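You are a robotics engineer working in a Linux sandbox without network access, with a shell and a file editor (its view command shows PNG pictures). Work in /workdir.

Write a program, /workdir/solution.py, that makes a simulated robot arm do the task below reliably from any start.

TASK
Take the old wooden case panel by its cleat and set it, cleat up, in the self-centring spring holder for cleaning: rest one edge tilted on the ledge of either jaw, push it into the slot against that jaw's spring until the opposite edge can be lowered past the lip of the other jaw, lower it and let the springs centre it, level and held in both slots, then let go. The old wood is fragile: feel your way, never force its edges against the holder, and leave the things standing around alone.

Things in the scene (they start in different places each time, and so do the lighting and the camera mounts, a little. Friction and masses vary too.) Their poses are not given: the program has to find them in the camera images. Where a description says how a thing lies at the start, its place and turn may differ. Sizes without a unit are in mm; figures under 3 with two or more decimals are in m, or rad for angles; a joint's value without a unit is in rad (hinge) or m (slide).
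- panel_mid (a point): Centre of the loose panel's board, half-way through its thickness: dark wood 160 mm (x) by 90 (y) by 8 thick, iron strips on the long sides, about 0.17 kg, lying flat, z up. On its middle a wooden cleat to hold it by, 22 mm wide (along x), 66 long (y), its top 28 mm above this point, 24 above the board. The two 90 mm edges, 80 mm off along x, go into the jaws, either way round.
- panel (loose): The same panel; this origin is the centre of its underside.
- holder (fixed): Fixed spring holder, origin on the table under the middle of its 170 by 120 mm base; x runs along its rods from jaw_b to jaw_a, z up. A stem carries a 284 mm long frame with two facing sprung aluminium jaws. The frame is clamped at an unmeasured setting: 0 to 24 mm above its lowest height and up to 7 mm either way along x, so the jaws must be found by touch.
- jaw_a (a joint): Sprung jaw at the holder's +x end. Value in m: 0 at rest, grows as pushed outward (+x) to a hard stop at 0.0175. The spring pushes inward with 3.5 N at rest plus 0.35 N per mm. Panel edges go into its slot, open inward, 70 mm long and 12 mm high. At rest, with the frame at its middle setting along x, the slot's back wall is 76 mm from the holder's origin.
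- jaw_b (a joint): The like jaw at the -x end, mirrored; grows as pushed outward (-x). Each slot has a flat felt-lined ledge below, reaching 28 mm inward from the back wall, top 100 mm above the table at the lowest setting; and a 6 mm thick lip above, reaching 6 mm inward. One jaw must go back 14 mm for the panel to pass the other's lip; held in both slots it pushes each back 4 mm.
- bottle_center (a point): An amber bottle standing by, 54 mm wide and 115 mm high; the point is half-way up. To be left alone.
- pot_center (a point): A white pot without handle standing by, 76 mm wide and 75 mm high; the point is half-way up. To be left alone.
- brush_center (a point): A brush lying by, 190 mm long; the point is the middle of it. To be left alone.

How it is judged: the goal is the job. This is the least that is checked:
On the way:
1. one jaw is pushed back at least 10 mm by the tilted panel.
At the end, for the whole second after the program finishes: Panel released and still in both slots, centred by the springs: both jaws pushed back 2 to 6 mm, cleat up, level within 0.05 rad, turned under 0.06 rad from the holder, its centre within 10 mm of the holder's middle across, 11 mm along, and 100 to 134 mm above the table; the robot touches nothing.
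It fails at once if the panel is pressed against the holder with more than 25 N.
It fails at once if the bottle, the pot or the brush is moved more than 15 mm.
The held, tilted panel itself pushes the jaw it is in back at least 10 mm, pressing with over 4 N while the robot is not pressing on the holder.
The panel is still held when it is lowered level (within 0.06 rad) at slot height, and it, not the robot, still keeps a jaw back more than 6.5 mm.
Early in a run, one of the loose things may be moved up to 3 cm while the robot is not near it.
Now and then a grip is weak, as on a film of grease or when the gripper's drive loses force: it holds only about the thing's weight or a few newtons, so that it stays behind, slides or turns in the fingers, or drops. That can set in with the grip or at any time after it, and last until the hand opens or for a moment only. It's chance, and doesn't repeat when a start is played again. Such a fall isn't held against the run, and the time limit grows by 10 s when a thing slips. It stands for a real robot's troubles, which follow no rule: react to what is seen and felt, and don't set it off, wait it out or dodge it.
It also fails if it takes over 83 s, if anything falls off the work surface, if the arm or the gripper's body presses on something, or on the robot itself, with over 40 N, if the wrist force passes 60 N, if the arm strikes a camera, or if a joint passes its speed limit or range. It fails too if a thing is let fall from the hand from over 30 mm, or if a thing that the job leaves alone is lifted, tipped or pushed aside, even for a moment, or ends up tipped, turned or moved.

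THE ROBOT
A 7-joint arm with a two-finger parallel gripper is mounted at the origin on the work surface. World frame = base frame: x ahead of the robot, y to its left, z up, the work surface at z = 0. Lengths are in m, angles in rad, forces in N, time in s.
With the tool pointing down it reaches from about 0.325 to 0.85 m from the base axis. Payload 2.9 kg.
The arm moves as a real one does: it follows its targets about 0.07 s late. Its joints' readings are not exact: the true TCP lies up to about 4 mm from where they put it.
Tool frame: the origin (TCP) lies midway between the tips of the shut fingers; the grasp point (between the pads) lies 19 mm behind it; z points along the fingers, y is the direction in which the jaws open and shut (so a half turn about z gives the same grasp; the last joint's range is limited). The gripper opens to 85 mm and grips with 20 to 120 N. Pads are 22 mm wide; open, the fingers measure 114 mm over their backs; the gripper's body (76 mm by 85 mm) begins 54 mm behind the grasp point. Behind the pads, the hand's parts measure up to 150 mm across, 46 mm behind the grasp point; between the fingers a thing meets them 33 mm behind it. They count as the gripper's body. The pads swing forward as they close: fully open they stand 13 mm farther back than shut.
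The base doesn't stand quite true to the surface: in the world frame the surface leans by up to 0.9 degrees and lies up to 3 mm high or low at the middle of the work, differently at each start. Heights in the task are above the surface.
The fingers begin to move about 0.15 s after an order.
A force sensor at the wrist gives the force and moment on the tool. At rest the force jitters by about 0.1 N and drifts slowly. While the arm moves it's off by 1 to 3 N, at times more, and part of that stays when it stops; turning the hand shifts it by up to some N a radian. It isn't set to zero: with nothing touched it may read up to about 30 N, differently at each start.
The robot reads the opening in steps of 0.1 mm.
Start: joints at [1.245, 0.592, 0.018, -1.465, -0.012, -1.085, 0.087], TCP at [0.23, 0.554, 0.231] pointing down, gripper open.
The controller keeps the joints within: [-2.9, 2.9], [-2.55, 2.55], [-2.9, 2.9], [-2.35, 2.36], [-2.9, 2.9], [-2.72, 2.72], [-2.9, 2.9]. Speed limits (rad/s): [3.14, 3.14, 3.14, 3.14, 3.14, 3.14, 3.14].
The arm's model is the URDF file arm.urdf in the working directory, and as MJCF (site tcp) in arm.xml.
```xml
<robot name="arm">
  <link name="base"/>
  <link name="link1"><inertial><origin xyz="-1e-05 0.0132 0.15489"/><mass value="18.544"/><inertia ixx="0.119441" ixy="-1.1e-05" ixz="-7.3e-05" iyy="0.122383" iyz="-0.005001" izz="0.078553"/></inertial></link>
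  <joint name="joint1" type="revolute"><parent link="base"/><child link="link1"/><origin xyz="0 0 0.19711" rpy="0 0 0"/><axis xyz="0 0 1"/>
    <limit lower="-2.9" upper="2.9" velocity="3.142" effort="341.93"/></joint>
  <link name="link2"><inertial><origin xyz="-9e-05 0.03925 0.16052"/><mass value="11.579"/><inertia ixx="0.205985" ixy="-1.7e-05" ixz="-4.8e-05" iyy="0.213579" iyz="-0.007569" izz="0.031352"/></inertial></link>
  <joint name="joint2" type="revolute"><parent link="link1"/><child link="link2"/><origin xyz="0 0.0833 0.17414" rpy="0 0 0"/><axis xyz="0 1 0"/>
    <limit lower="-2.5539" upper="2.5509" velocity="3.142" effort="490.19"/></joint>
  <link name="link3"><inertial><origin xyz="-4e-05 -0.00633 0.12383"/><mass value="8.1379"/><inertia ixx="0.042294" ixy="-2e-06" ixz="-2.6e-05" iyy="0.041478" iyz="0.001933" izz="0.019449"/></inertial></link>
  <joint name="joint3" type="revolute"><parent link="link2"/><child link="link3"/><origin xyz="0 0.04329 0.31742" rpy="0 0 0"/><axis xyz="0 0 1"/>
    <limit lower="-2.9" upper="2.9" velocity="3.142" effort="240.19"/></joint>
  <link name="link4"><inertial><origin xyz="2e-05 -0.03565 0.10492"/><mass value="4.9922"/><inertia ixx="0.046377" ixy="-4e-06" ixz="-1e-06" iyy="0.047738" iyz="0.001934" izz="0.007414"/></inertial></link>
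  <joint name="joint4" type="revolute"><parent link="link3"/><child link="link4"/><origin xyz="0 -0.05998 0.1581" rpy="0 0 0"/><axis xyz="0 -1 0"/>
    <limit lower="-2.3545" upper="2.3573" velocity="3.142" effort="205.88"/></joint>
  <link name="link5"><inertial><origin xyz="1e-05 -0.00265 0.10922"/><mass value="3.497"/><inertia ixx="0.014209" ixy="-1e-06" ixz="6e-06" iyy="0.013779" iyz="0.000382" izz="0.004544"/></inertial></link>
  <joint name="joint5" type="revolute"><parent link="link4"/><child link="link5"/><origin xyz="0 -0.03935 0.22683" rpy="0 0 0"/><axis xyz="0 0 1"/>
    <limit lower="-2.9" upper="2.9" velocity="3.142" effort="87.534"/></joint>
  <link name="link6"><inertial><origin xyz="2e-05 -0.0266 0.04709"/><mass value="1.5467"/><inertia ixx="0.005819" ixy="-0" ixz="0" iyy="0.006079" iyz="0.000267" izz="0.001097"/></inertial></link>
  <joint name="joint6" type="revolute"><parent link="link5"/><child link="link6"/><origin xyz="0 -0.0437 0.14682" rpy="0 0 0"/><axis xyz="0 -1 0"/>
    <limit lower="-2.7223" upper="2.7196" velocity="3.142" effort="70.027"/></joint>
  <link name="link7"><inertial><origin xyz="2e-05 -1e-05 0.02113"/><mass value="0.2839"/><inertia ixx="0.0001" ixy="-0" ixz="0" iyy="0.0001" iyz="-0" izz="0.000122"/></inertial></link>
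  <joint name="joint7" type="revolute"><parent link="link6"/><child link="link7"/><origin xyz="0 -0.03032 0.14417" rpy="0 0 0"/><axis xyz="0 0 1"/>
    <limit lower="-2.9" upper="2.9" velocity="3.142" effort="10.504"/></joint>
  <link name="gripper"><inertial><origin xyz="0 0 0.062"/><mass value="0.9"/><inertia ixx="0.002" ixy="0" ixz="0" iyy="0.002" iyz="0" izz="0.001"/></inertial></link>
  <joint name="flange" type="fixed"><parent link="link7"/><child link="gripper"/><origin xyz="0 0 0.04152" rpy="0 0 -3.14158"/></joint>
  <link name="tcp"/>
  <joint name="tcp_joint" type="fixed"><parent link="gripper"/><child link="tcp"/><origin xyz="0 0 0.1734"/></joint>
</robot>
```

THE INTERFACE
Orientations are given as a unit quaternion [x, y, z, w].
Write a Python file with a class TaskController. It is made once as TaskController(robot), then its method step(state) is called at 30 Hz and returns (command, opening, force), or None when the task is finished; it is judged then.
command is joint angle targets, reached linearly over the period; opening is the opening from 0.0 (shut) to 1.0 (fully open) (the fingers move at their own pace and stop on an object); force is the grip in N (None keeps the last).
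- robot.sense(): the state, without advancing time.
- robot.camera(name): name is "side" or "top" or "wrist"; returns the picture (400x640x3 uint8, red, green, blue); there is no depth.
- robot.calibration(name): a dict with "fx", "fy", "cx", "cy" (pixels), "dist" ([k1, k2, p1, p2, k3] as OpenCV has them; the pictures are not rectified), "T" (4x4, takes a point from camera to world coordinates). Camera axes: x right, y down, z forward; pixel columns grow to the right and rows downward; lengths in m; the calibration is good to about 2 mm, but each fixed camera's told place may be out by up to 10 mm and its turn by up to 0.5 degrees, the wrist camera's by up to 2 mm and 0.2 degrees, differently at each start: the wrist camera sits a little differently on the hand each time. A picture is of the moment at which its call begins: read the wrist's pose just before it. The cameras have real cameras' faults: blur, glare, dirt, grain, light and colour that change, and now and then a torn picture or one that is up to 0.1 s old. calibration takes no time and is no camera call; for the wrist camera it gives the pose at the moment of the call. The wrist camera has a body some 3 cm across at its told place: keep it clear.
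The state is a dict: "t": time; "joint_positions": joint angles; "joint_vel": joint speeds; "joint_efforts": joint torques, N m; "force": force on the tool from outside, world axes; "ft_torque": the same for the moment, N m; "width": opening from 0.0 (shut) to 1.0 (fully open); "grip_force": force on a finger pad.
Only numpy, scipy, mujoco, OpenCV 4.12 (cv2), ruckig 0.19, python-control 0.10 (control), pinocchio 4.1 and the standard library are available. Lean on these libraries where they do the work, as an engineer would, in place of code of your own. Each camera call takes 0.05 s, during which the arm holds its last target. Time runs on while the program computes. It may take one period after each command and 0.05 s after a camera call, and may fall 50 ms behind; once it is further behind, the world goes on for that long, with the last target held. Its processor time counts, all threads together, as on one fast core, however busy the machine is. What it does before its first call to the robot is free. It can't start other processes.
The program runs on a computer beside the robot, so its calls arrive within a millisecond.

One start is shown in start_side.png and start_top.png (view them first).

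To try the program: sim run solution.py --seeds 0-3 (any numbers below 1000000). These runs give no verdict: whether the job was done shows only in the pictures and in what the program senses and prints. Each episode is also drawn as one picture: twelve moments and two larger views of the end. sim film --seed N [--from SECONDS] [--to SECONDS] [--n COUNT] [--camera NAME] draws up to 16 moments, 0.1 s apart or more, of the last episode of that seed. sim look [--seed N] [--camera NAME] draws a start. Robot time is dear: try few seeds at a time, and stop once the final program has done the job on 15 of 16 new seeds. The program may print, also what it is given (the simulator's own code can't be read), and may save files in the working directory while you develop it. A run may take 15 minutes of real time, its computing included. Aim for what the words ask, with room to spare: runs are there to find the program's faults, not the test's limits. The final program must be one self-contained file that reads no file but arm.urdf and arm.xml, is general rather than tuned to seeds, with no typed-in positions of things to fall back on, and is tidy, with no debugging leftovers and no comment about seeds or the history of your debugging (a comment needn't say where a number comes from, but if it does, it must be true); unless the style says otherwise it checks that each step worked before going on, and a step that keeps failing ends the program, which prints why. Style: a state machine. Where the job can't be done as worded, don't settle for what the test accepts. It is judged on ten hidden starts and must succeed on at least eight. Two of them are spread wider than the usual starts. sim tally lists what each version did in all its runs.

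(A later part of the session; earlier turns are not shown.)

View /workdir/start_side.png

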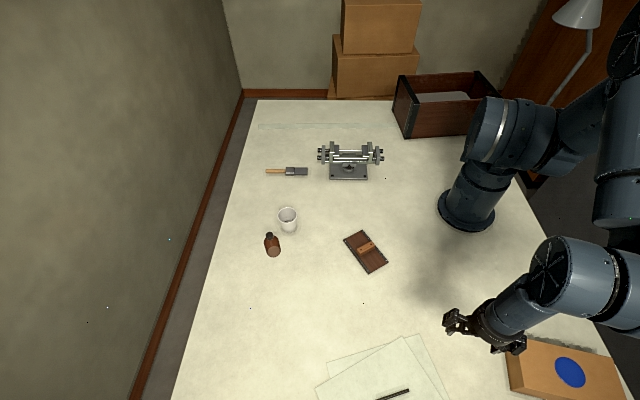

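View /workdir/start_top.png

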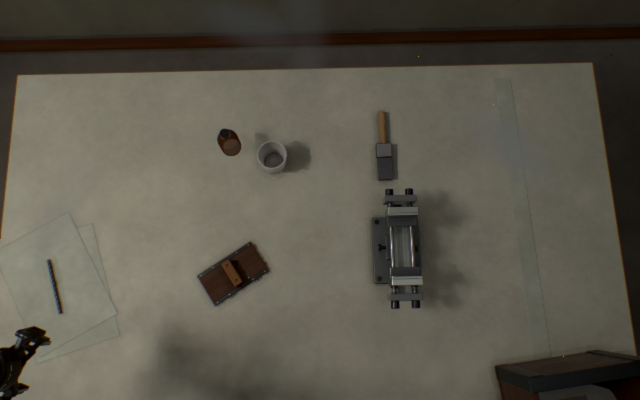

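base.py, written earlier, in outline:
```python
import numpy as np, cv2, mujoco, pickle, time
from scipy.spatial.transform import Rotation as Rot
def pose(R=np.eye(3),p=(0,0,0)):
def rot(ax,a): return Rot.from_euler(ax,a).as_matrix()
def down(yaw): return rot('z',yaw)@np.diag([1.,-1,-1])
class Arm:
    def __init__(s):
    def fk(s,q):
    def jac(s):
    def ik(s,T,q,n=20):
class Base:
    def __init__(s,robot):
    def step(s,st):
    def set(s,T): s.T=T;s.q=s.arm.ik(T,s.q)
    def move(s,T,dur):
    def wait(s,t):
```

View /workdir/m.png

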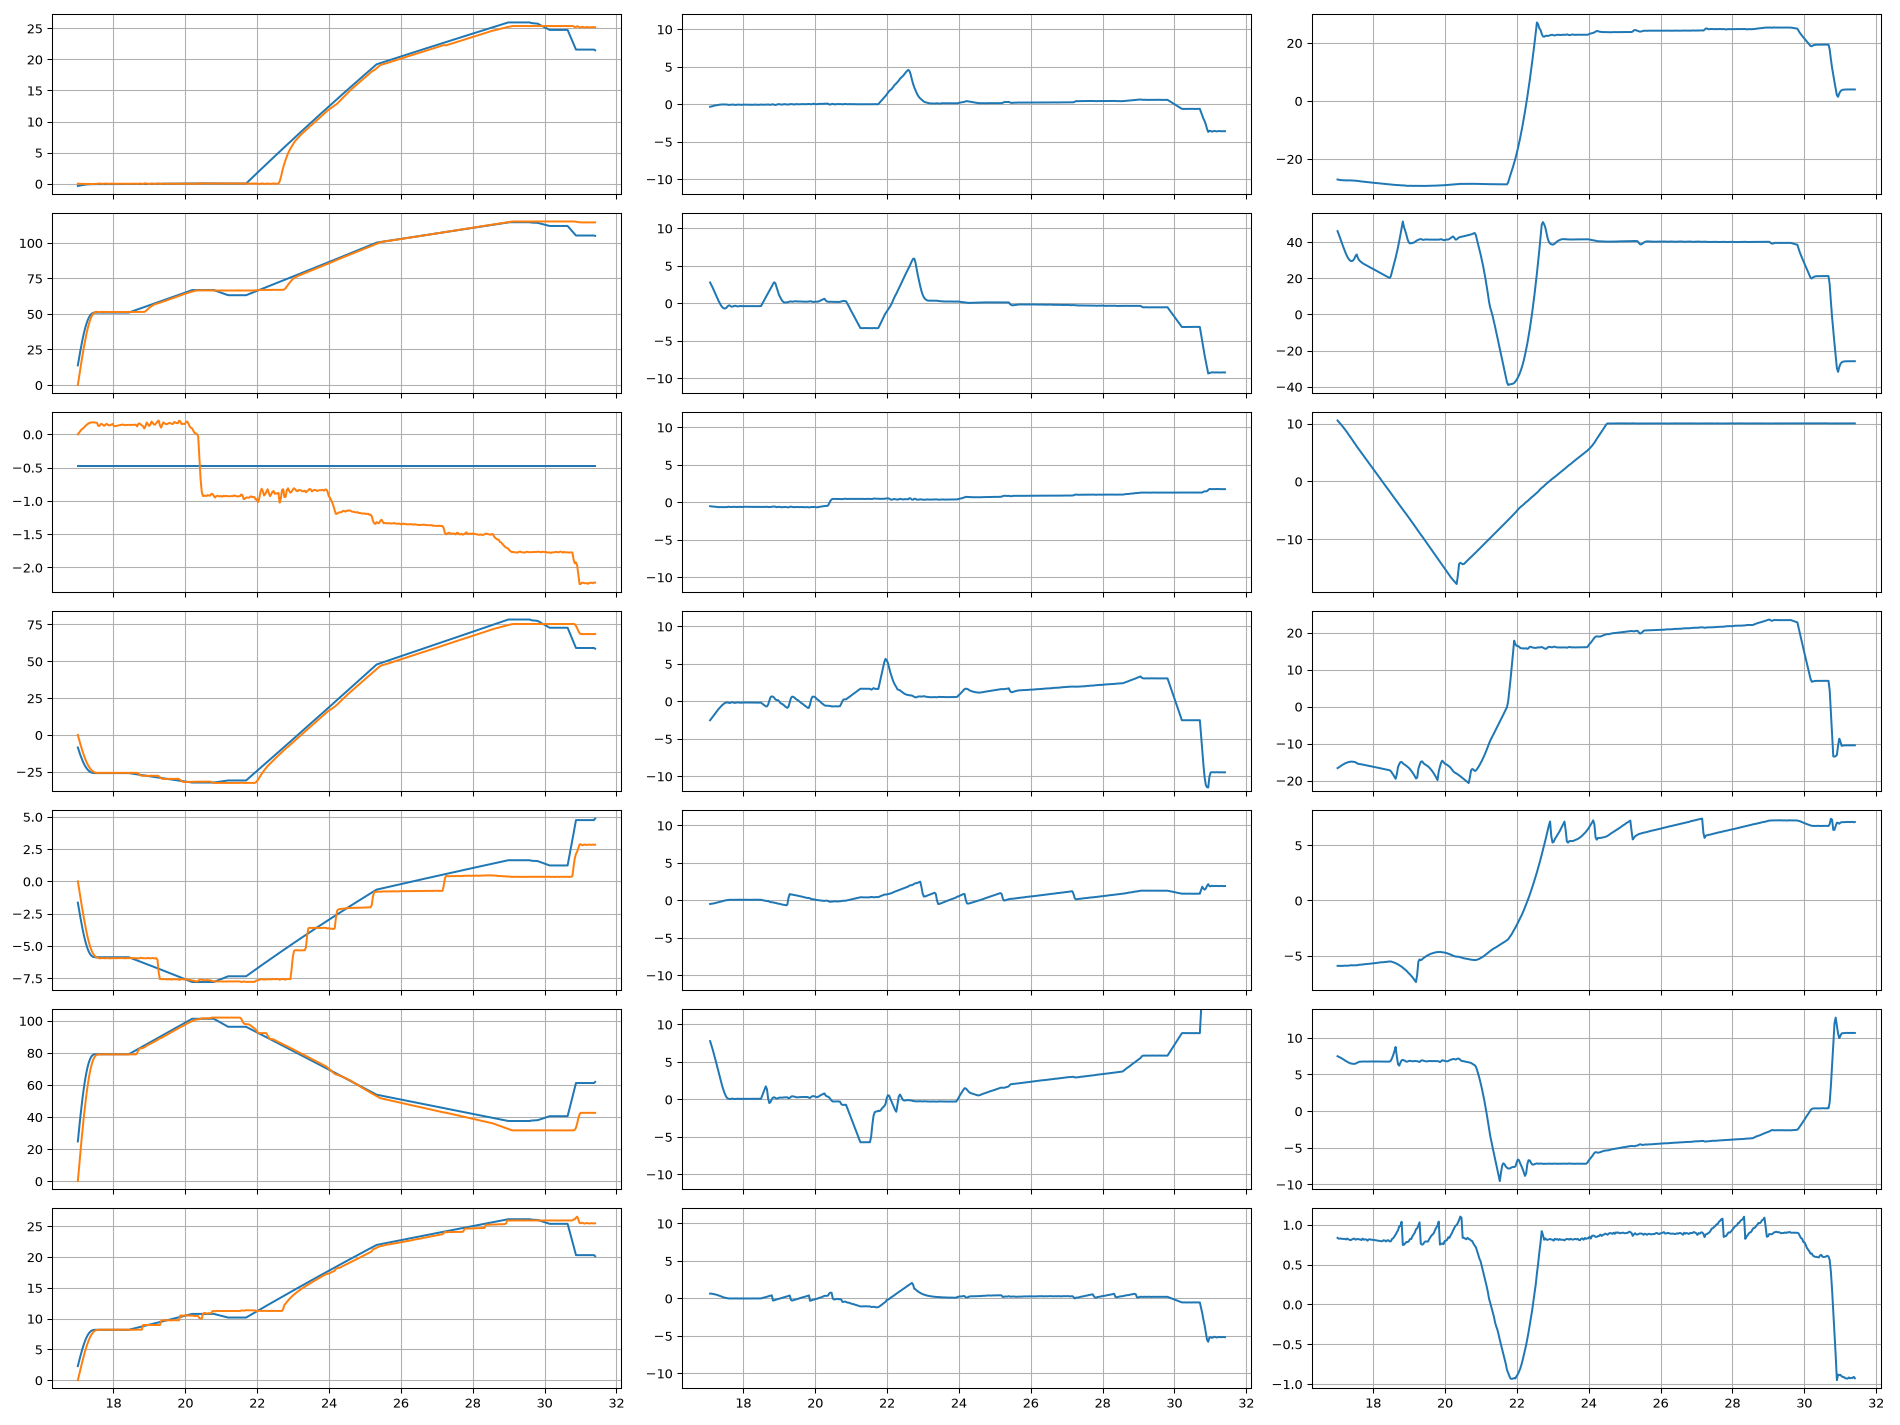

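```bash
cd /workdir; cat > idf.py <<'E'
import sys,pickle,numpy as np
import matplotlib;matplotlib.use('Agg');import matplotlib.pyplot as plt
from base import *
np.set_printoptions(precision=2,suppress=True,linewidth=160)
L=pickle.load(open('data/probe2.pkl','rb'))['log']
g=lambda k:np.array([l[k] for l in L]);t=g('t');q,qc,v=g('joint_positions'),g('qc'),g('joint_vel');a=Arm();G=[]
for x in q:a.d.qpos[:]=x;mujoco.mj_forward(a.m,a.d);G.append(a.d.qfrc_bias.copy())
tau=g('joint_efforts')-G
i=np.arange(8,len(t));ok=np.abs(t[i]-t[i-7]-7/30)<.005
f,ax=plt.subplots(7,2,figsize=(20,15))
for j in range(7):
  for name,(t0,t1) in dict(contact=(25,35),free=(1,20)).items():
    k=i[ok&(t[i]>t0)&(t[i]<t1)]
    d=lambda x,n=0:x[k-n,j]-x[k-n-1,j]
    A=np.c_[d(qc,1),d(qc,2),d(qc,3),d(qc,4),d(qc,5),d(q),d(v),(qc[k-3,j]+qc[k-4,j]-q[k,j]-q[k-1,j])/60]
    c=np.linalg.lstsq(A,d(tau),rcond=None)[0];print(j+1,name,c,c[:5].sum().round(),np.std(A@c-d(tau)).round(2),np.std(d(tau)).round(2))
  ax[j,0].plot(t,tau[:,j]);ax[j,1].plot(v[:,j],tau[:,j],'.',ms=2);ax[j,1].set_xlim(-.3,.3)
for x in ax.flat:x.grid()
plt.tight_layout();plt.savefig('m.png',dpi=95)
k=np.where((t>29.5)&(t<31.3))[0]
for n in k:print(round(t[n],2),(qc[n,[1,3,5]]-q[k[0],[1,3,5]])*1e3,(q[n,[1,3,5]]-q[k[0],[1,3,5]])*1e3,v[n,[1,3,5]]*1e3,tau[n,[1,3,5]])
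E
python idf.py
```

View /workdir/m.png

```text
1 contact [ 1407.32  3284.85  -754.65  -542.23  1153.43 -4754.97  -151.02  -102.77] 4549.0 0.36 0.73
1 free [  6957.79 -15044.11  21138.39 -11483.82   2552.38  -4118.93   -152.75  10947.03] 4121.0 0.87 1.74
2 contact [ 3599.71  3519.08    25.28  -109.5     21.74 -7206.5   -354.78    -6.17] 7056.0 0.7 2.78
2 free [  -774.72   8901.17   4124.51 -16280.34   8472.75  -4372.52   -167.97   4869.32] 4443.0 2.26 3.94
3 contact [ 0.   -0.    0.    0.    0.   22.31  0.27 -2.01] -0.0 0.01 0.01
3 free [   0.     -0.      0.     -0.      0.   -671.16  -11.99 5264.51] -0.0 0.28 0.34
4 contact [ 1301.76  1453.57    -2.07  -343.24    78.18 -2481.54  -119.98   -60.1 ] 2488.0 0.26 1.23
4 free [ 3073.58 -2895.19  5653.   -7121.63  3787.52 -2473.08   -67.97  3205.7 ] 2497.0 1.0 2.23
5 contact [  340.14   621.71   283.39   -89.63   110.65 -1246.51   -30.21   -89.88] 1266.0 0.04 0.19
5 free [ 1870.19  -923.52   499.21 -2772.45  2289.59  -917.46   -12.54   777.1 ] 963.0 0.2 0.33
6 contact [  273.85   475.42   216.38    61.73    49.66 -1070.63   -22.49     7.29] 1077.0 0.07 0.51
6 free [ 555.46  325.65   65.77 -588.96  590.03 -921.95  -12.76  671.28] 948.0 0.29 0.8
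7 contact [  46.41  155.46   96.06  -14.58   54.46 -335.22   -3.05    0.63] 338.0 0.02 0.05
7 free [  65.44   29.31  373.26 -296.22  166.32 -334.39   -1.33  736.88] 338.0 0.03 0.05
29.52 [-0.54  3.06  5.84] [0. 0. 0.] [-0.27  0.31  0.54] [39.49 23.38 -2.61]
29.56 [-0.54  3.06  5.84] [ 0.01 -0.01  0.  ] [ 0.5  -0.75  0.12] [39.5  23.38 -2.61]
29.59 [-0.54  3.06  5.84] [ 0.    0.01 -0.01] [0.35 0.54 1.07] [39.5  23.36 -2.61]
29.62 [-0.76  2.6   6.09] [0.01 0.01 0.  ] [ 0.69  0.51 -0.02] [39.5  23.38 -2.62]
29.81 [-0.98  2.13  6.34] [-0.01  0.01  0.  ] [-0.2  -0.5   0.49] [38.45 22.77 -2.54]
29.84 [-1.19  1.67  6.59] [0. 0. 0.] [0.16 0.07 0.51] [36.29 21.33 -2.35]
29.88 [-1.41  1.2   6.84] [0.   0.   0.01] [-0.05 -0.18  0.18] [34.35 19.87 -2.13]
29.91 [-1.63  0.73  7.09] [0.02 0.01 0.01] [ 0.23 -0.26  0.15] [32.65 18.46 -1.88]
29.94 [-1.85  0.27  7.34] [0.01 0.   0.  ] [ 0.67  0.06 -0.25] [31.02 17.08 -1.64]
29.98 [-2.07 -0.2   7.59] [0.01 0.   0.  ] [-0.13  0.46 -0.22] [29.46 15.7  -1.39]
30.01 [-2.29 -0.66  7.84] [ 0.   -0.01 -0.  ] [-0.15  0.47 -0.05] [27.91 14.33 -1.15]
30.04 [-2.5  -1.13  8.09] [0.01 0.01 0.01] [-0.04 -0.36  0.19] [26.38 12.96 -0.88]
30.08 [-2.72 -1.59  8.34] [ 0.01  0.   -0.  ] [-0.05  0.28  0.2 ] [24.85 11.59 -0.62]
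30.11 [-2.94 -2.06  8.58] [0.01 0.01 0.01] [ 0.14 -0.52 -0.35] [23.33 10.22 -0.4 ]
30.14 [-3.16 -2.52  8.83] [-0.01  0.   -0.  ] [ 0.52 -0.57 -0.01] [21.78  8.85 -0.14]
30.18 [-3.16 -2.52  8.83] [ 0.    0.   -0.01] [ 0.6  -0.52  0.03] [20.27  7.48  0.12]
30.21 [-3.16 -2.52  8.83] [0.01 0.01 0.01] [-0.53  0.64 -0.22] [19.79  6.72  0.29]
30.24 [-3.16 -2.52  8.83] [ 0.    0.01 -0.01] [ 0.55  0.38 -0.35] [20.4   6.77  0.34]
30.28 [-3.16 -2.52  8.83] [0.02 0.01 0.  ] [ 0.14 -0.15  0.07] [20.8   6.87  0.37]
30.31 [-3.16 -2.52  8.83] [ 0.01 -0.   -0.  ] [ 0.27  0.06 -0.51] [20.99  6.93  0.37]
30.34 [-3.16 -2.52  8.83] [ 0.01  0.01 -0.  ] [-0.59  0.29 -0.81] [21.09  6.94  0.39]
30.38 [-3.16 -2.52  8.83] [ 0.   -0.    0.01] [-0.41 -0.2   0.8 ] [21.11  6.95  0.38]
30.41 [-3.16 -2.52  8.83] [0.01 0.   0.  ] [-0.05  0.38  0.09] [21.12  6.95  0.38]
30.44 [-3.16 -2.52  8.83] [0.01 0.01 0.  ] [-0.26  0.67 -0.43] [21.12  6.96  0.38]
30.48 [-3.16 -2.52  8.83] [ 0.01 -0.01 -0.  ] [-1.02  0.71 -0.79] [21.15  6.94  0.37]
30.51 [-3.16 -2.52  8.83] [0. 0. 0.] [-0.02 -0.41  0.52] [21.14  6.95  0.39]
30.54 [-3.16 -2.52  8.83] [-0.    0.01  0.01] [ 0.46 -0.38 -0.14] [21.15  6.96  0.4 ]
30.58 [-3.16 -2.52  8.83] [-0. -0. -0.] [-0.42  0.62  0.68] [21.13  6.95  0.37]
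30.61 [-3.16 -2.52  8.83] [ 0.01  0.   -0.01] [-0.11  0.26 -0.03] [21.15  6.95  0.38]
30.64 [-3.16 -2.52  8.83] [0.01 0.01 0.01] [-0.1   0.34 -0.17] [21.15  6.95  0.39]
30.68 [-4.13 -4.49 11.79] [-0.    0.01  0.  ] [ 0.05  0.31 -0.  ] [21.15  6.94  0.38]
30.71 [-5.1  -6.46 14.74] [ 0.01 -0.01  0.  ] [-0.37 -0.29  0.08] [16.48  4.34  1.2 ]
30.74 [-6.06 -8.43 17.69] [-0.    0.    0.01] [ 0.29 -0.05 -0.38] [ 6.93 -1.69  3.48]
30.78 [ -7.02 -10.39  20.65] [ 0.01  0.01 -0.  ] [-0.15  1.01  0.61] [-1.59 -7.82  6.2 ]
30.81 [ -7.98 -12.36  23.6 ] [0.   0.05 0.02] [-1.16 -0.7   2.15] [ -9.16 -13.47   9.06]
30.84 [ -8.93 -14.32  26.56] [-0.05 -0.21  0.38] [ -2.81 -17.73  17.81] [-16.2  -13.55  11.97]
30.88 [ -9.88 -16.28  29.52] [-0.17 -1.19  1.6 ] [ -4.62 -39.23  62.04] [-23.03 -13.4   12.76]
30.91 [ -9.88 -16.28  29.52] [-0.34 -2.86  4.35] [ -4.26 -58.44  98.31] [-29.74 -13.08  11.66]
30.94 [ -9.88 -16.28  29.52] [-0.49 -4.78  7.61] [ -3.5  -53.78  91.68] [-31.83 -10.56  10.55]
30.98 [ -9.88 -16.28  29.52] [-0.59 -6.22 10.03] [ -2.54 -29.42  49.84] [-29.13  -8.69   9.97]
31.01 [ -9.88 -16.28  29.52] [-0.61 -6.78 10.94] [-0.77 -6.31  8.06] [-27.38  -9.53  10.3 ]
31.04 [ -9.88 -16.28  29.52] [-0.66 -6.81 10.91] [-0.36  0.62 -2.66] [-26.56 -10.64  10.6 ]
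31.08 [ -9.88 -16.28  29.52] [-0.66 -6.82 10.93] [ 0.5  -0.37  1.87] [-26.2  -10.55  10.64]
31.11 [ -9.88 -16.28  29.52] [-0.64 -6.8  10.93] [ 1.02  0.91 -0.63] [-26.05 -10.5   10.63]
31.14 [ -9.88 -16.28  29.52] [-0.65 -6.8  10.93] [-0.95 -0.86 -0.02] [-25.97 -10.5   10.65]
31.18 [ -9.88 -16.28  29.52] [-0.64 -6.82 10.91] [-0.29 -0.06  0.2 ] [-25.95 -10.49  10.67]
31.21 [ -9.88 -16.28  29.52] [-0.65 -6.82 10.94] [ 0.87  0.45 -0.05] [-25.94 -10.48  10.65]
31.24 [ -9.88 -16.28  29.52] [-0.63 -6.79 10.93] [ 0.6  -0.04  0.85] [-25.95 -10.49  10.65]
31.28 [ -9.88 -16.28  29.52] [-0.64 -6.8  10.91] [-0.51 -1.06  0.37] [-25.95 -10.48  10.67]
```

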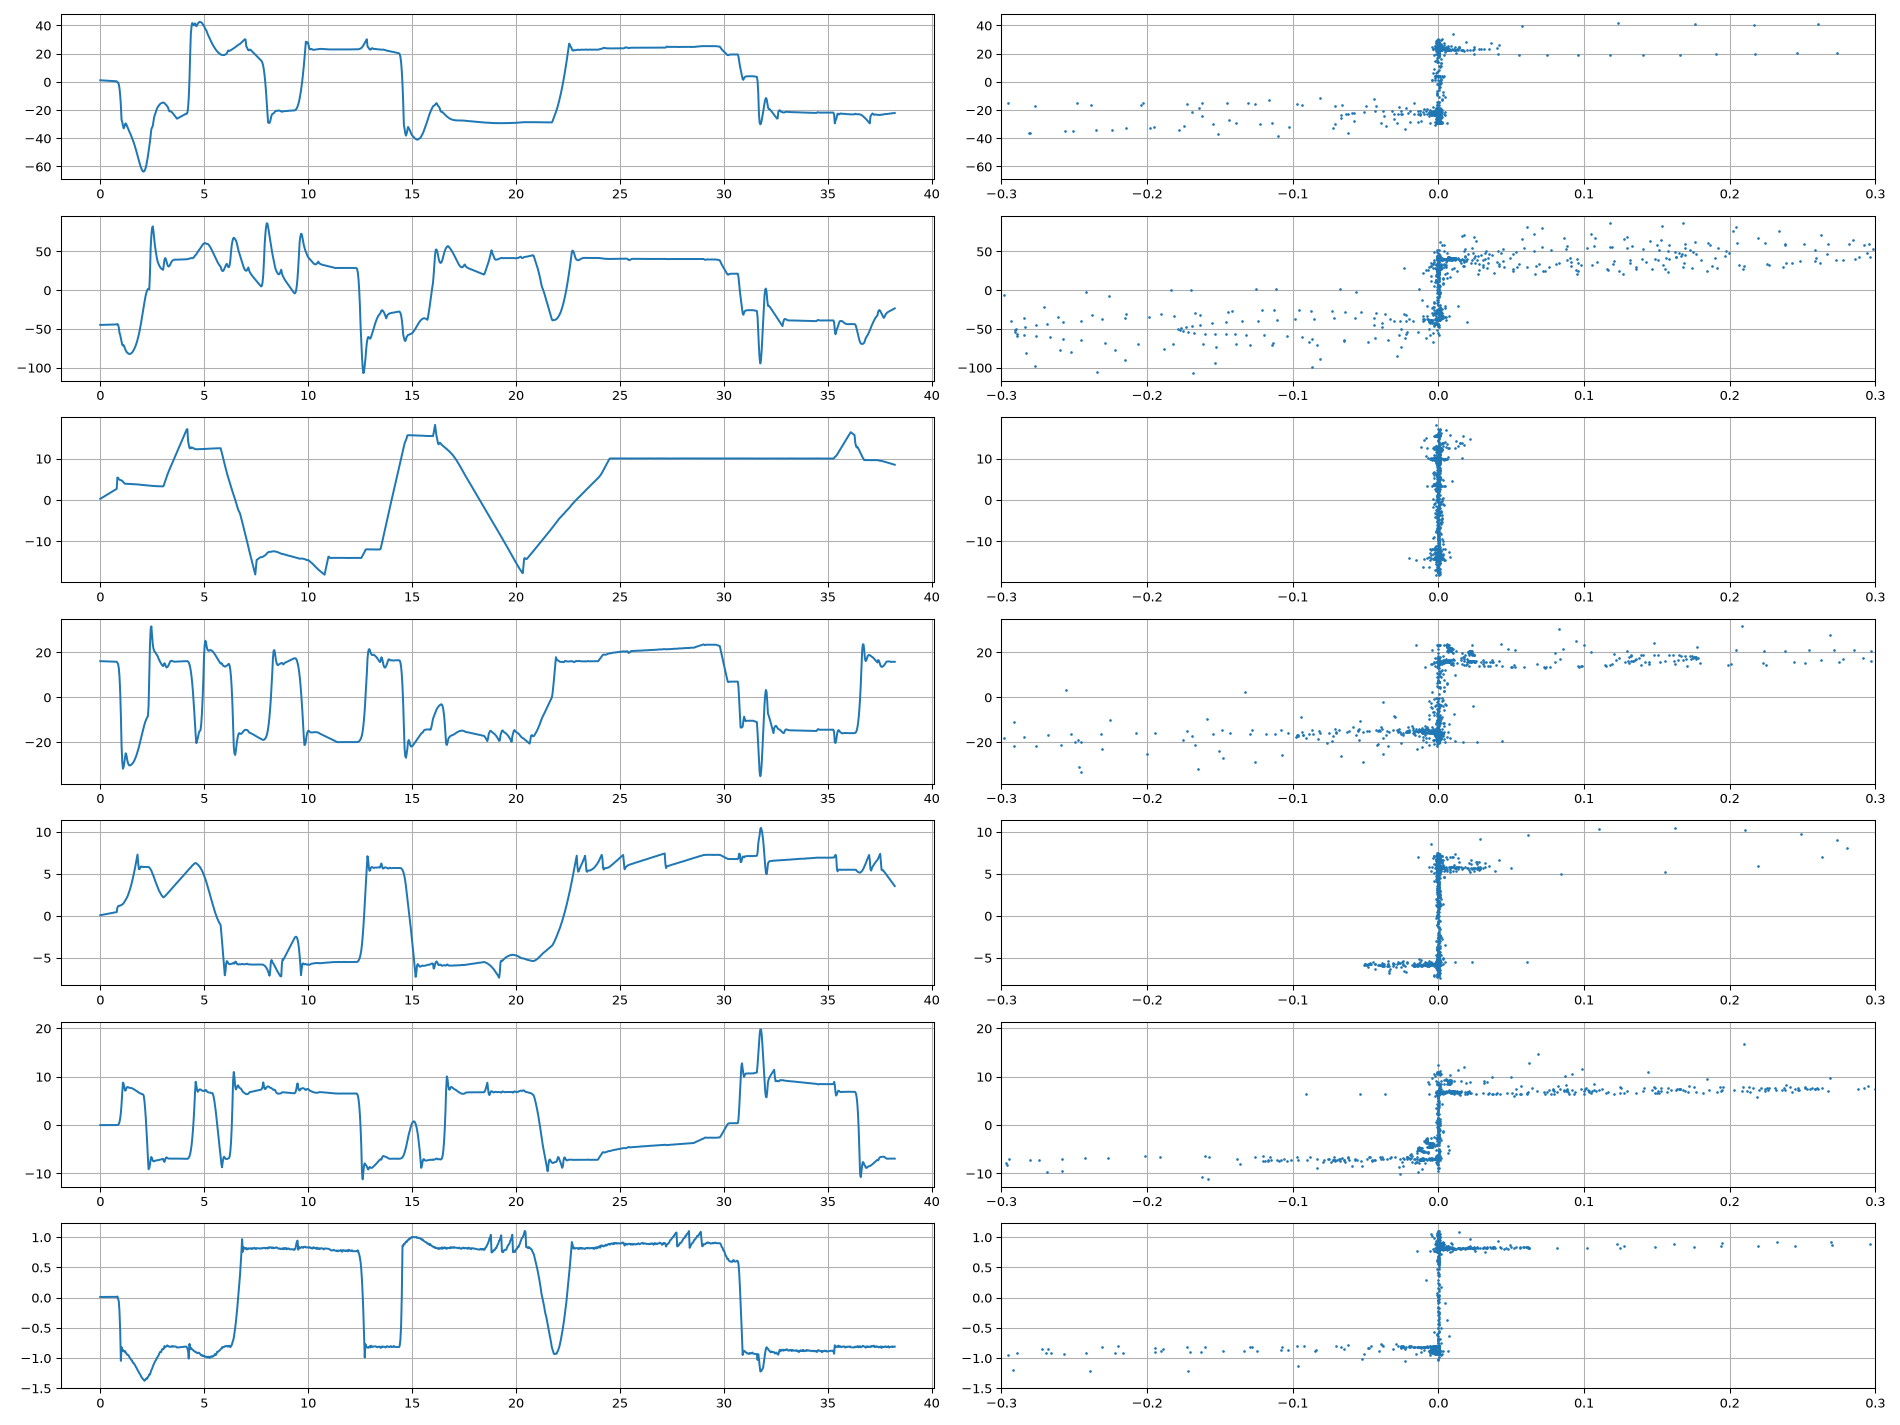

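```bash
cd /workdir; cat > idf.py <<'E'
import sys,pickle,numpy as np
from base import *
from scipy.signal import lfilter
np.set_printoptions(precision=3,suppress=True,linewidth=160)
L=pickle.load(open(sys.argv[1],'rb'))['log']
g=lambda k:np.array([l[k] for l in L]);t=g('t');q,qc,v=g('joint_positions'),g('qc'),g('joint_vel');a=Arm();G=[];M=[]
for x,w in zip(q,v):a.d.qpos[:]=x;a.d.qvel[:]=w;mujoco.mj_forward(a.m,a.d);G.append(a.d.qfrc_bias.copy())
tau=g('joint_efforts')-G
F=np.linalg.norm(g('force')-g('force')[5],axis=1)
h=.001;T=np.arange(0,t[-1]+.1,h)
tk=np.c_[np.r_[t[:-1],t[-1]]+1e-6,t+1/30-1e-6].ravel();ck=np.stack([np.r_[qc[:1],qc[:-1]],qc],1).reshape(-1,7)
C=np.stack([np.interp(T,tk,ck[:,j]) for j in range(7)],1)
def ref(d,t1,t2):
    r=C-C[0]
    for x in(t1,t2):
        if x>0:al=1-np.exp(-h/x);r=lfilter([al],[1,al-1],r,axis=0)
    r=r+C[0];r1=np.gradient(r,h,axis=0);r2=np.gradient(r1,h,axis=0)
    f=lambda y:np.stack([np.interp(t-d,T,y[:,j]) for j in range(7)],1)
    return f(r),f(r1),f(r2)
i=np.arange(2,len(t));ok=np.abs(t[i]-t[i-1]-1/30)<.005
free=(F<3.5)*1.;sure=(F<3.5)|(F>7);k=i[ok&sure[i]&sure[i-1]]
def ev(p,pr=0):
    r,r1,r2=ref(*p);c=0
    for j in range(7):
        d=lambda x:x[k,j]-x[k-1,j];e=r-q
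        A=np.c_[d(e),d(r1-v),(e[k,j]+e[k-1,j])/60*free[k],d(r2)];w=np.ones(len(k))
        for _ in range(4):
            x=np.linalg.lstsq(A*w[:,None],d(tau)*w,rcond=None)[0];res=A@x-d(tau);w=1/np.sqrt(1+(res/(3*np.median(abs(res))+1e-3))**2)
        if pr:print(j+1,x,x[1:3]/x[0],np.std(res),np.std(d(tau)))
        c+=np.mean(abs(res))/np.std(d(tau))
    return c
from scipy.optimize import minimize
o=minimize(ev,[.005,.03,.035],method='Nelder-Mead',options=dict(maxfev=150));print(o.x,o.fun);ev(o.x,1)
for j in range(7):
    m=(abs(v[:,j])>.008)&(abs(v[:,j])<.1)&(F<3.5);print(np.median(tau[m,j]*np.sign(v[m,j])).round(2),end=' ')
E
python idf.py data/probe2.pkl; python idf.py data/geo3.pkl
```

```text
[0.005 0.043 0.014] 1.9165434226488602
1 [3177.476   83.268 4892.202    6.744] [0.026 1.54 ] 1.0507224961995847 1.8438503858035964
2 [3406.008  120.264 5936.249   10.207] [0.035 1.743] 2.078589758489868 3.498406740303486
3 [  -31.638     1.38  11200.241     0.   ] [  -0.044 -354.014] 0.27462287993288137 0.29826769929540964
4 [2163.693   48.887 1995.521    2.116] [0.023 0.922] 0.8838741048820405 1.8821183993880326
5 [1025.114   20.227  587.867   -0.058] [0.02  0.573] 0.14412389561734654 0.2610016258593745
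6 [919.719  17.184 440.558  -0.108] [0.019 0.479] 0.27820940388673016 0.696291263400908
7 [ 343.397    1.732 1299.824   -0.075] [0.005 3.785] 0.02479391817071958 0.059192972467888356
22.72 41.26 13.1 15.9 5.76 6.94 0.82 [0.006 0.029 0.026] 1.9577869119219815
1 [2692.586   68.15   921.6      6.767] [0.025 0.342] 1.4345350763702198 2.3766946936904305
2 [4390.832  208.11  5385.7     13.685] [0.047 1.227] 3.214863104128759 5.8037222320967885
3 [ -81.493   -1.018 5037.554    0.   ] [  0.012 -61.816] 0.311509529323643 0.35942832123178625
4 [2460.384   71.937 1485.329    5.416] [0.029 0.604] 0.9338012413943115 2.52232443632255
5 [988.791  16.214 108.057   0.645] [0.016 0.109] 0.24096758277519584 0.5235161850206966
6 [931.965  20.868 330.114   1.234] [0.022 0.354] 0.35128884992191667 1.026125798596906
7 [273.728   0.448 177.201   0.109] [0.002 0.647] 0.03858359106847596 0.08364480693002598
22.24 40.35 4.02 15.52 5.73 6.9 0.82
```

```bash
cd /workdir; python - <<'E'
import sys;sys.argv=['','data/probe2.pkl']
src=open('idf.py').read().split('from scipy.optimize')[0];exec(src)
print(np.diff(t)[600:612])
slow=(np.abs(np.diff(qc,axis=0,prepend=qc[:1])).max(1)<.004);slow=np.convolve(slow,np.ones(8))[:len(t)]>7.5
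k=k[slow[k]&(t[k]>17)]
from scipy.optimize import minimize
o=minimize(ev,[.005,.03,.035],method='Nelder-Mead',options=dict(maxfev=150));print(o.x,o.fun);ev(o.x,1)
import matplotlib;matplotlib.use('Agg');import matplotlib.pyplot as plt
r,r1,r2=ref(*o.x);KP=np.array([4800,7000,3300,2940,1250,1000,337]);KD=KP*np.array([.06,.07,.05,.05,.03,.03,.01])
I=tau-KP*(r-q)-KD*(r1-v)
f,ax=plt.subplots(7,1,figsize=(20,14));m=(t>17.3)&(t<36.3)
for j in range(7):ax[j].plot(t[m],tau[m,j],t[m],I[m,j]);ax[j].grid()
plt.tight_layout();plt.savefig('m.png',dpi=90)
E
```

View /workdir/m.png

```text
[0.033 0.033 0.033 0.033 0.033 0.033 0.033 0.033 0.033 0.033 0.033 0.033]
[0.007 0.025 0.02 ] 1.292668773230106
1 [ 3987.547    60.947 17707.723     0.661] [0.015 4.441] 0.5442382815836931 0.7579454512433248
2 [ 6641.176   181.067 26986.042     0.702] [0.027 4.063] 1.0386442808506646 1.6956698854223045
3 [   18.893    -0.621 13731.932     0.   ] [ -0.033 726.83 ] 0.10252637940526643 0.1766154291807633
4 [2284.775   56.689 8356.709    1.004] [0.025 3.658] 0.3515487470863441 0.7043654286314179
5 [1206.151   26.007 4696.851    0.093] [0.022 3.894] 0.0486241254901455 0.1917008773159962
6 [ 975.77    17.33  3822.35     0.016] [0.018 3.917] 0.0840217721769836 0.3489458683942969
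7 [ 364.069    1.651 1513.573    0.084] [0.005 4.157] 0.016259730159190397 0.05020575773002513
```

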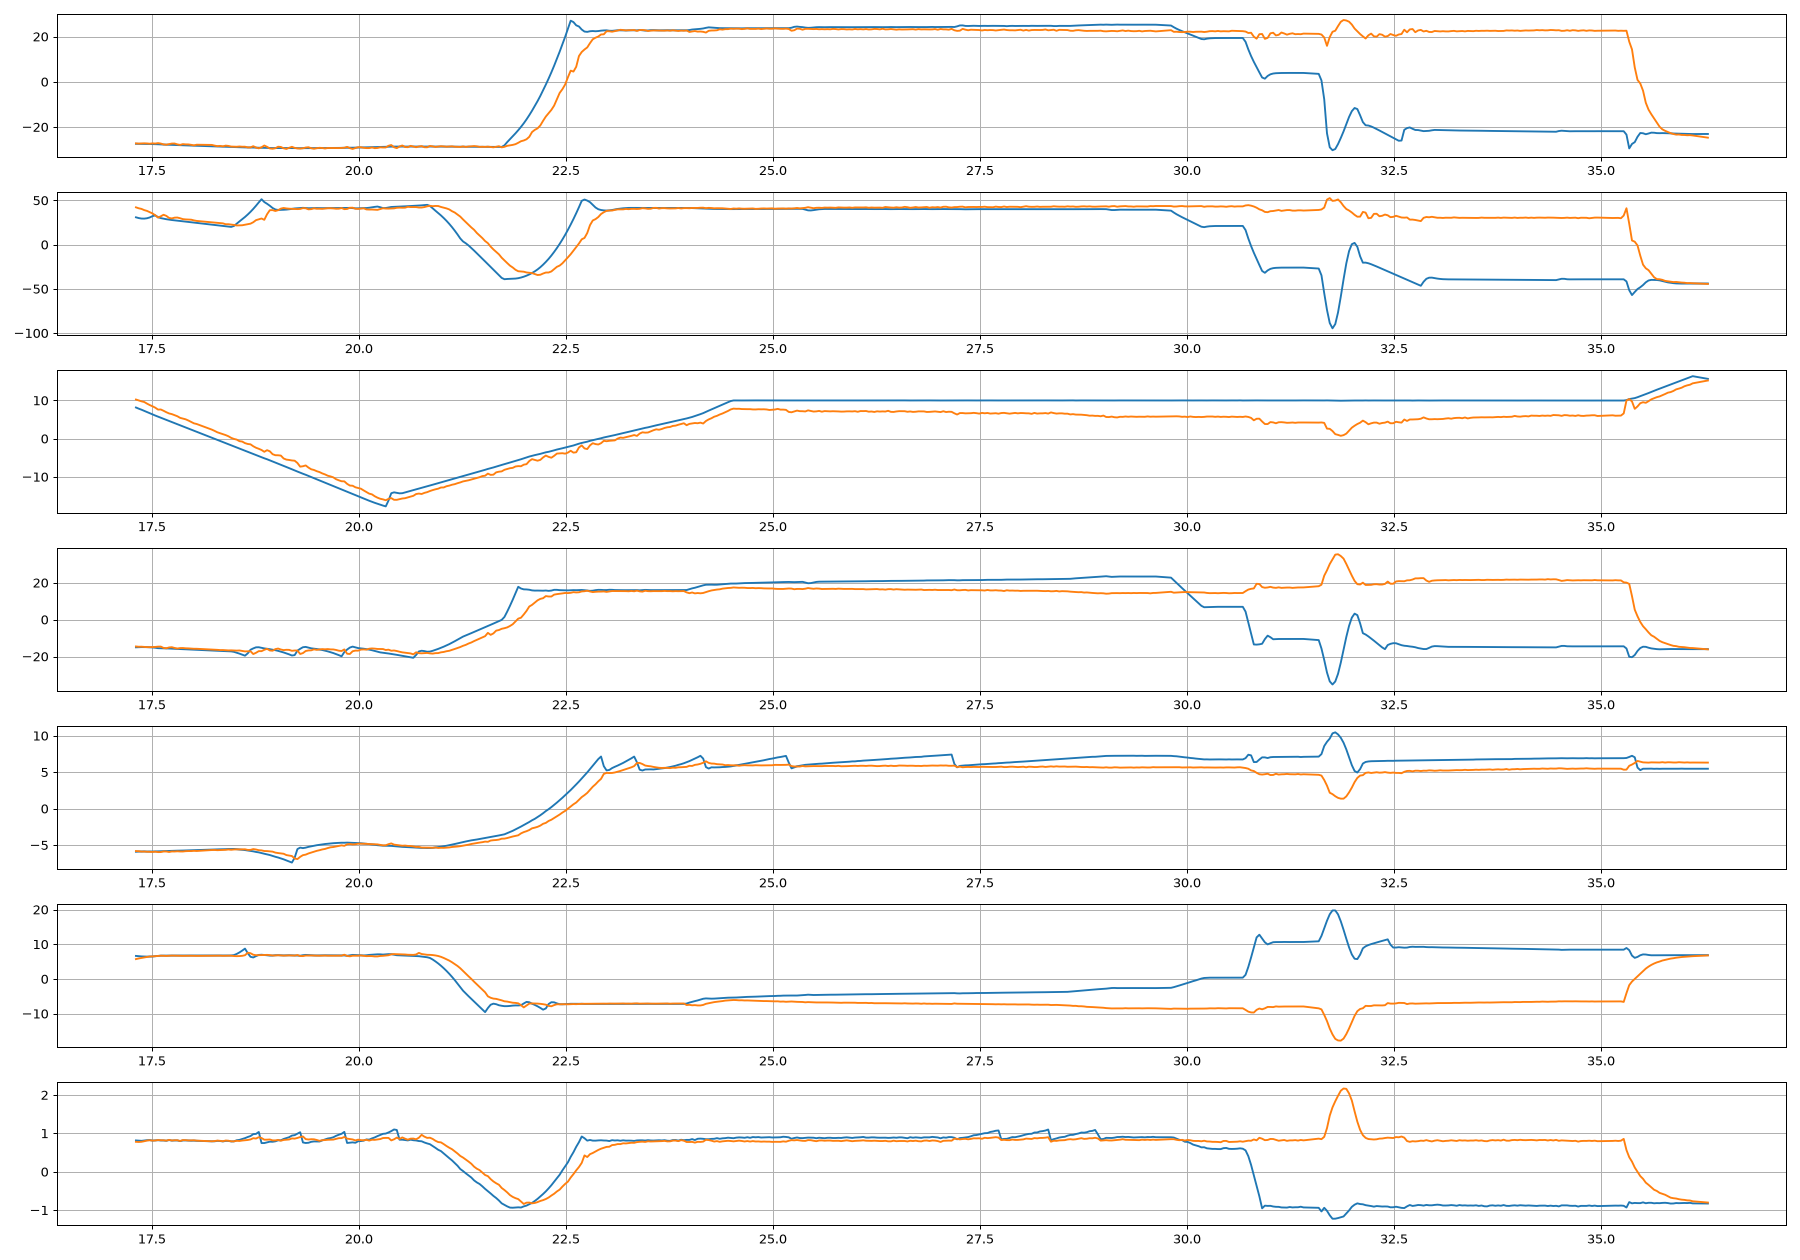

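```bash
cd /workdir; cat > servo.py <<'E'


# ---------------------------------------------------------------- arm

DT = 1 / 30


class Arm:
    """Kinematics and gravity torques."""

    def __init__(self):
        self.model = mujoco.MjModel.from_xml_path("arm.xml")
        self.data = mujoco.MjData(self.model)
        self.limits = self.model.jnt_range.copy()

    def fk(self, q):
        self.data.qpos[:] = q
        mujoco.mj_kinematics(self.model, self.data)
        return pose(self.data.site_xmat[0].reshape(3, 3), self.data.site_xpos[0])

    def gravity(self, q):
        self.data.qpos[:] = q
        mujoco.mj_forward(self.model, self.data)
        return self.data.qfrc_bias.copy()

    def ik(self, T, seed, iterations=8):
        """Damped least squares from `seed`; joint 3 stays where it is."""
        q, J, free = seed.copy(), np.zeros((6, 7)), [0, 1, 3, 4, 5, 6]
        for _ in range(iterations):
            now = self.fk(q)
            error = np.r_[T[:3, 3] - now[:3, 3], rotvec(T[:3, :3] @ now[:3, :3].T)]
            if np.abs(error).max() < 1e-6:
                break
            mujoco.mj_comPos(self.model, self.data)
            mujoco.mj_jacSite(self.model, self.data, J[:3], J[3:], 0)
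            A = J[:, free]
            q[free] += np.clip(A.T @ np.linalg.solve(A @ A.T + 1e-5 * np.eye(6), error), -0.2, 0.2)
        return q

    def reach(self, T, posture):
        """Elbow-up joints for a pose anywhere, and their least margin to the limits (negative: out of reach)."""
        seed = posture.copy()
        seed[0] = np.arctan2(T[1, 3], T[0, 3])
        seed[6] = wrap(seed[0] - yaw_of(T))
        q = self.ik(T, seed, 60)
        q[6] = wrap(q[6])
        if np.abs(self.fk(q) - T).max() > 1e-3:
            return q, -1.0
        return q, min((q - self.limits[:, 0]).min(), (self.limits[:, 1] - q).min(), -q[3] - 0.2)


class FrictionTrim:
    """Offsets the joint targets so that a joint reverses without sticking.

    The drives are PID servos whose integrators stop while the hand is loaded; left alone, joint friction then
    swallows some 12 mrad at each reversal. The integrator's torque is inferred from the reported efforts and
    the offset supplies the rest of the friction. The constants were identified from logged motions.
    """

    KP = np.array([4800.0, 7000.0, 3500.0, 2900.0, 1250.0, 1000.0, 340.0])
    KD = KP * np.array([0.06, 0.08, 0.05, 0.055, 0.03, 0.03, 0.01])
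    FRICTION = np.array([22.5, 40.5, 13.0, 15.8, 5.7, 6.9, 0.82])
    INTEGRAL_RATE = 4.0
    LAG = 0.033     # each of two smoothing stages between target and servo

    def __init__(self, arm, state):
        self.arm, self.time = arm, state["t"] - DT
        self.goal = self.sent = self.before = self.stage = self.smooth = state["joint_positions"].copy()
        self.sense, self.offset, self.integral = np.zeros(7), np.zeros(7), np.zeros(7)

    def command(self, goal, state, active):
        q, dt = state["joint_positions"], max(state["t"] - self.time, DT)
        h = DT / 10
        for k in range(min(round(dt / h), 100)):
            target = self.before + (self.sent - self.before) * min((k + 0.5) / 10, 1.0)
            self.smooth = self.smooth + (self.stage - self.smooth) * h / self.LAG
            self.stage = self.stage + (target - self.stage) * h / self.LAG
        error, slip = self.smooth - q, (self.stage - self.smooth) / self.LAG - state["joint_vel"]
        integral = state["joint_efforts"] - self.arm.gravity(q) - self.KP * error - self.KD * slip
        fastest = self.INTEGRAL_RATE * self.KP * error
        rate = np.clip((integral - self.integral) / dt, np.minimum(fastest, 0), np.maximum(fastest, 0))
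        self.sense = np.clip(self.sense + (goal - self.goal) / 2e-4, -1, 1)
        wanted = (self.FRICTION * self.sense - integral - 0.1 * rate) / self.KP if active else 0.0
        self.offset += (np.clip(wanted, -0.02, 0.02) - self.offset) * DT / (DT + np.maximum(self.KD / self.KP, 0.03))
        self.time, self.goal, self.integral = state["t"], goal, integral
        self.before, self.sent = self.sent, np.clip(goal + self.offset, *self.arm.limits.T)
        return self.sent
E
cat > t5.py <<'E'
import numpy as np,mujoco
exec(open('servo.py').read())
import matplotlib;matplotlib.use('Agg');import matplotlib.pyplot as plt
class A:
    limits=np.array([[-3,3]]*7)
    def gravity(s,q):return 0*q
F=FrictionTrim;M=np.array([13,31,6,6,1.1,1,.045])
def sim(active,frozen,gk=1.):
    q=np.zeros(7);v=q.copy();I=F.FRICTION.copy();a=q.copy();r=q.copy();c=q.copy();tau=I.copy();h=DT/40
    ft=F(A(),dict(t=0,joint_positions=q));g=q.copy();out=[];d1=q.copy();d2=q.copy()
    for k in range(240):
        t=k*DT;vel=.02 if t<1 else 0 if t<1.5 else -.02 if t<3 else .005 if t<4.5 else 0 if t<5 else -.08 if t<6 else .04*np.sin(6*(t-6))
        g0=g;g=g+vel*DT;c0=c
        c=ft.command(g,dict(t=t,joint_positions=q+np.random.randn(7)*1e-5,joint_vel=v+np.random.randn(7)*5e-4,joint_efforts=tau),active)
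        for n in range(40):
            u=c0+(c-c0)*(n+1)/40;a=a+(u-a)*h/.035;r=r+(a-r)*h/.035;d1=d1+(g0+(g-g0)*(n+1)/40-d1)*h/.035;d2=d2+(d1-d2)*h/.035
            if not(frozen and t<5.3):I=I+4*F.KP*gk*(r-q)*h
            tau=gk*(F.KP*(r-q)+F.KD*((a-r)/.035-v))+I
            fr=F.FRICTION*(1+.3*np.exp(-(v/.004)**2));w=v+tau/M*h;v=np.sign(w)*np.maximum(abs(w)-fr/M*h,0);q=q+v*h
        out.append(d2-q)
    return np.array(out)*1e3
f,ax=plt.subplots(4,2,figsize=(18,12))
for c,fz in enumerate((0,1)):
    R=[sim(0,fz),sim(1,fz),sim(1,fz,.8),sim(1,fz,1.2)]
    for i,j in enumerate((0,1,3,5)):
        for x in R:ax[i,c].plot(np.arange(240)/30,x[:,j])
        ax[i,c].grid()
plt.tight_layout();plt.savefig('m.png',dpi=80)
E
python t5.py
```

View /workdir/m.png

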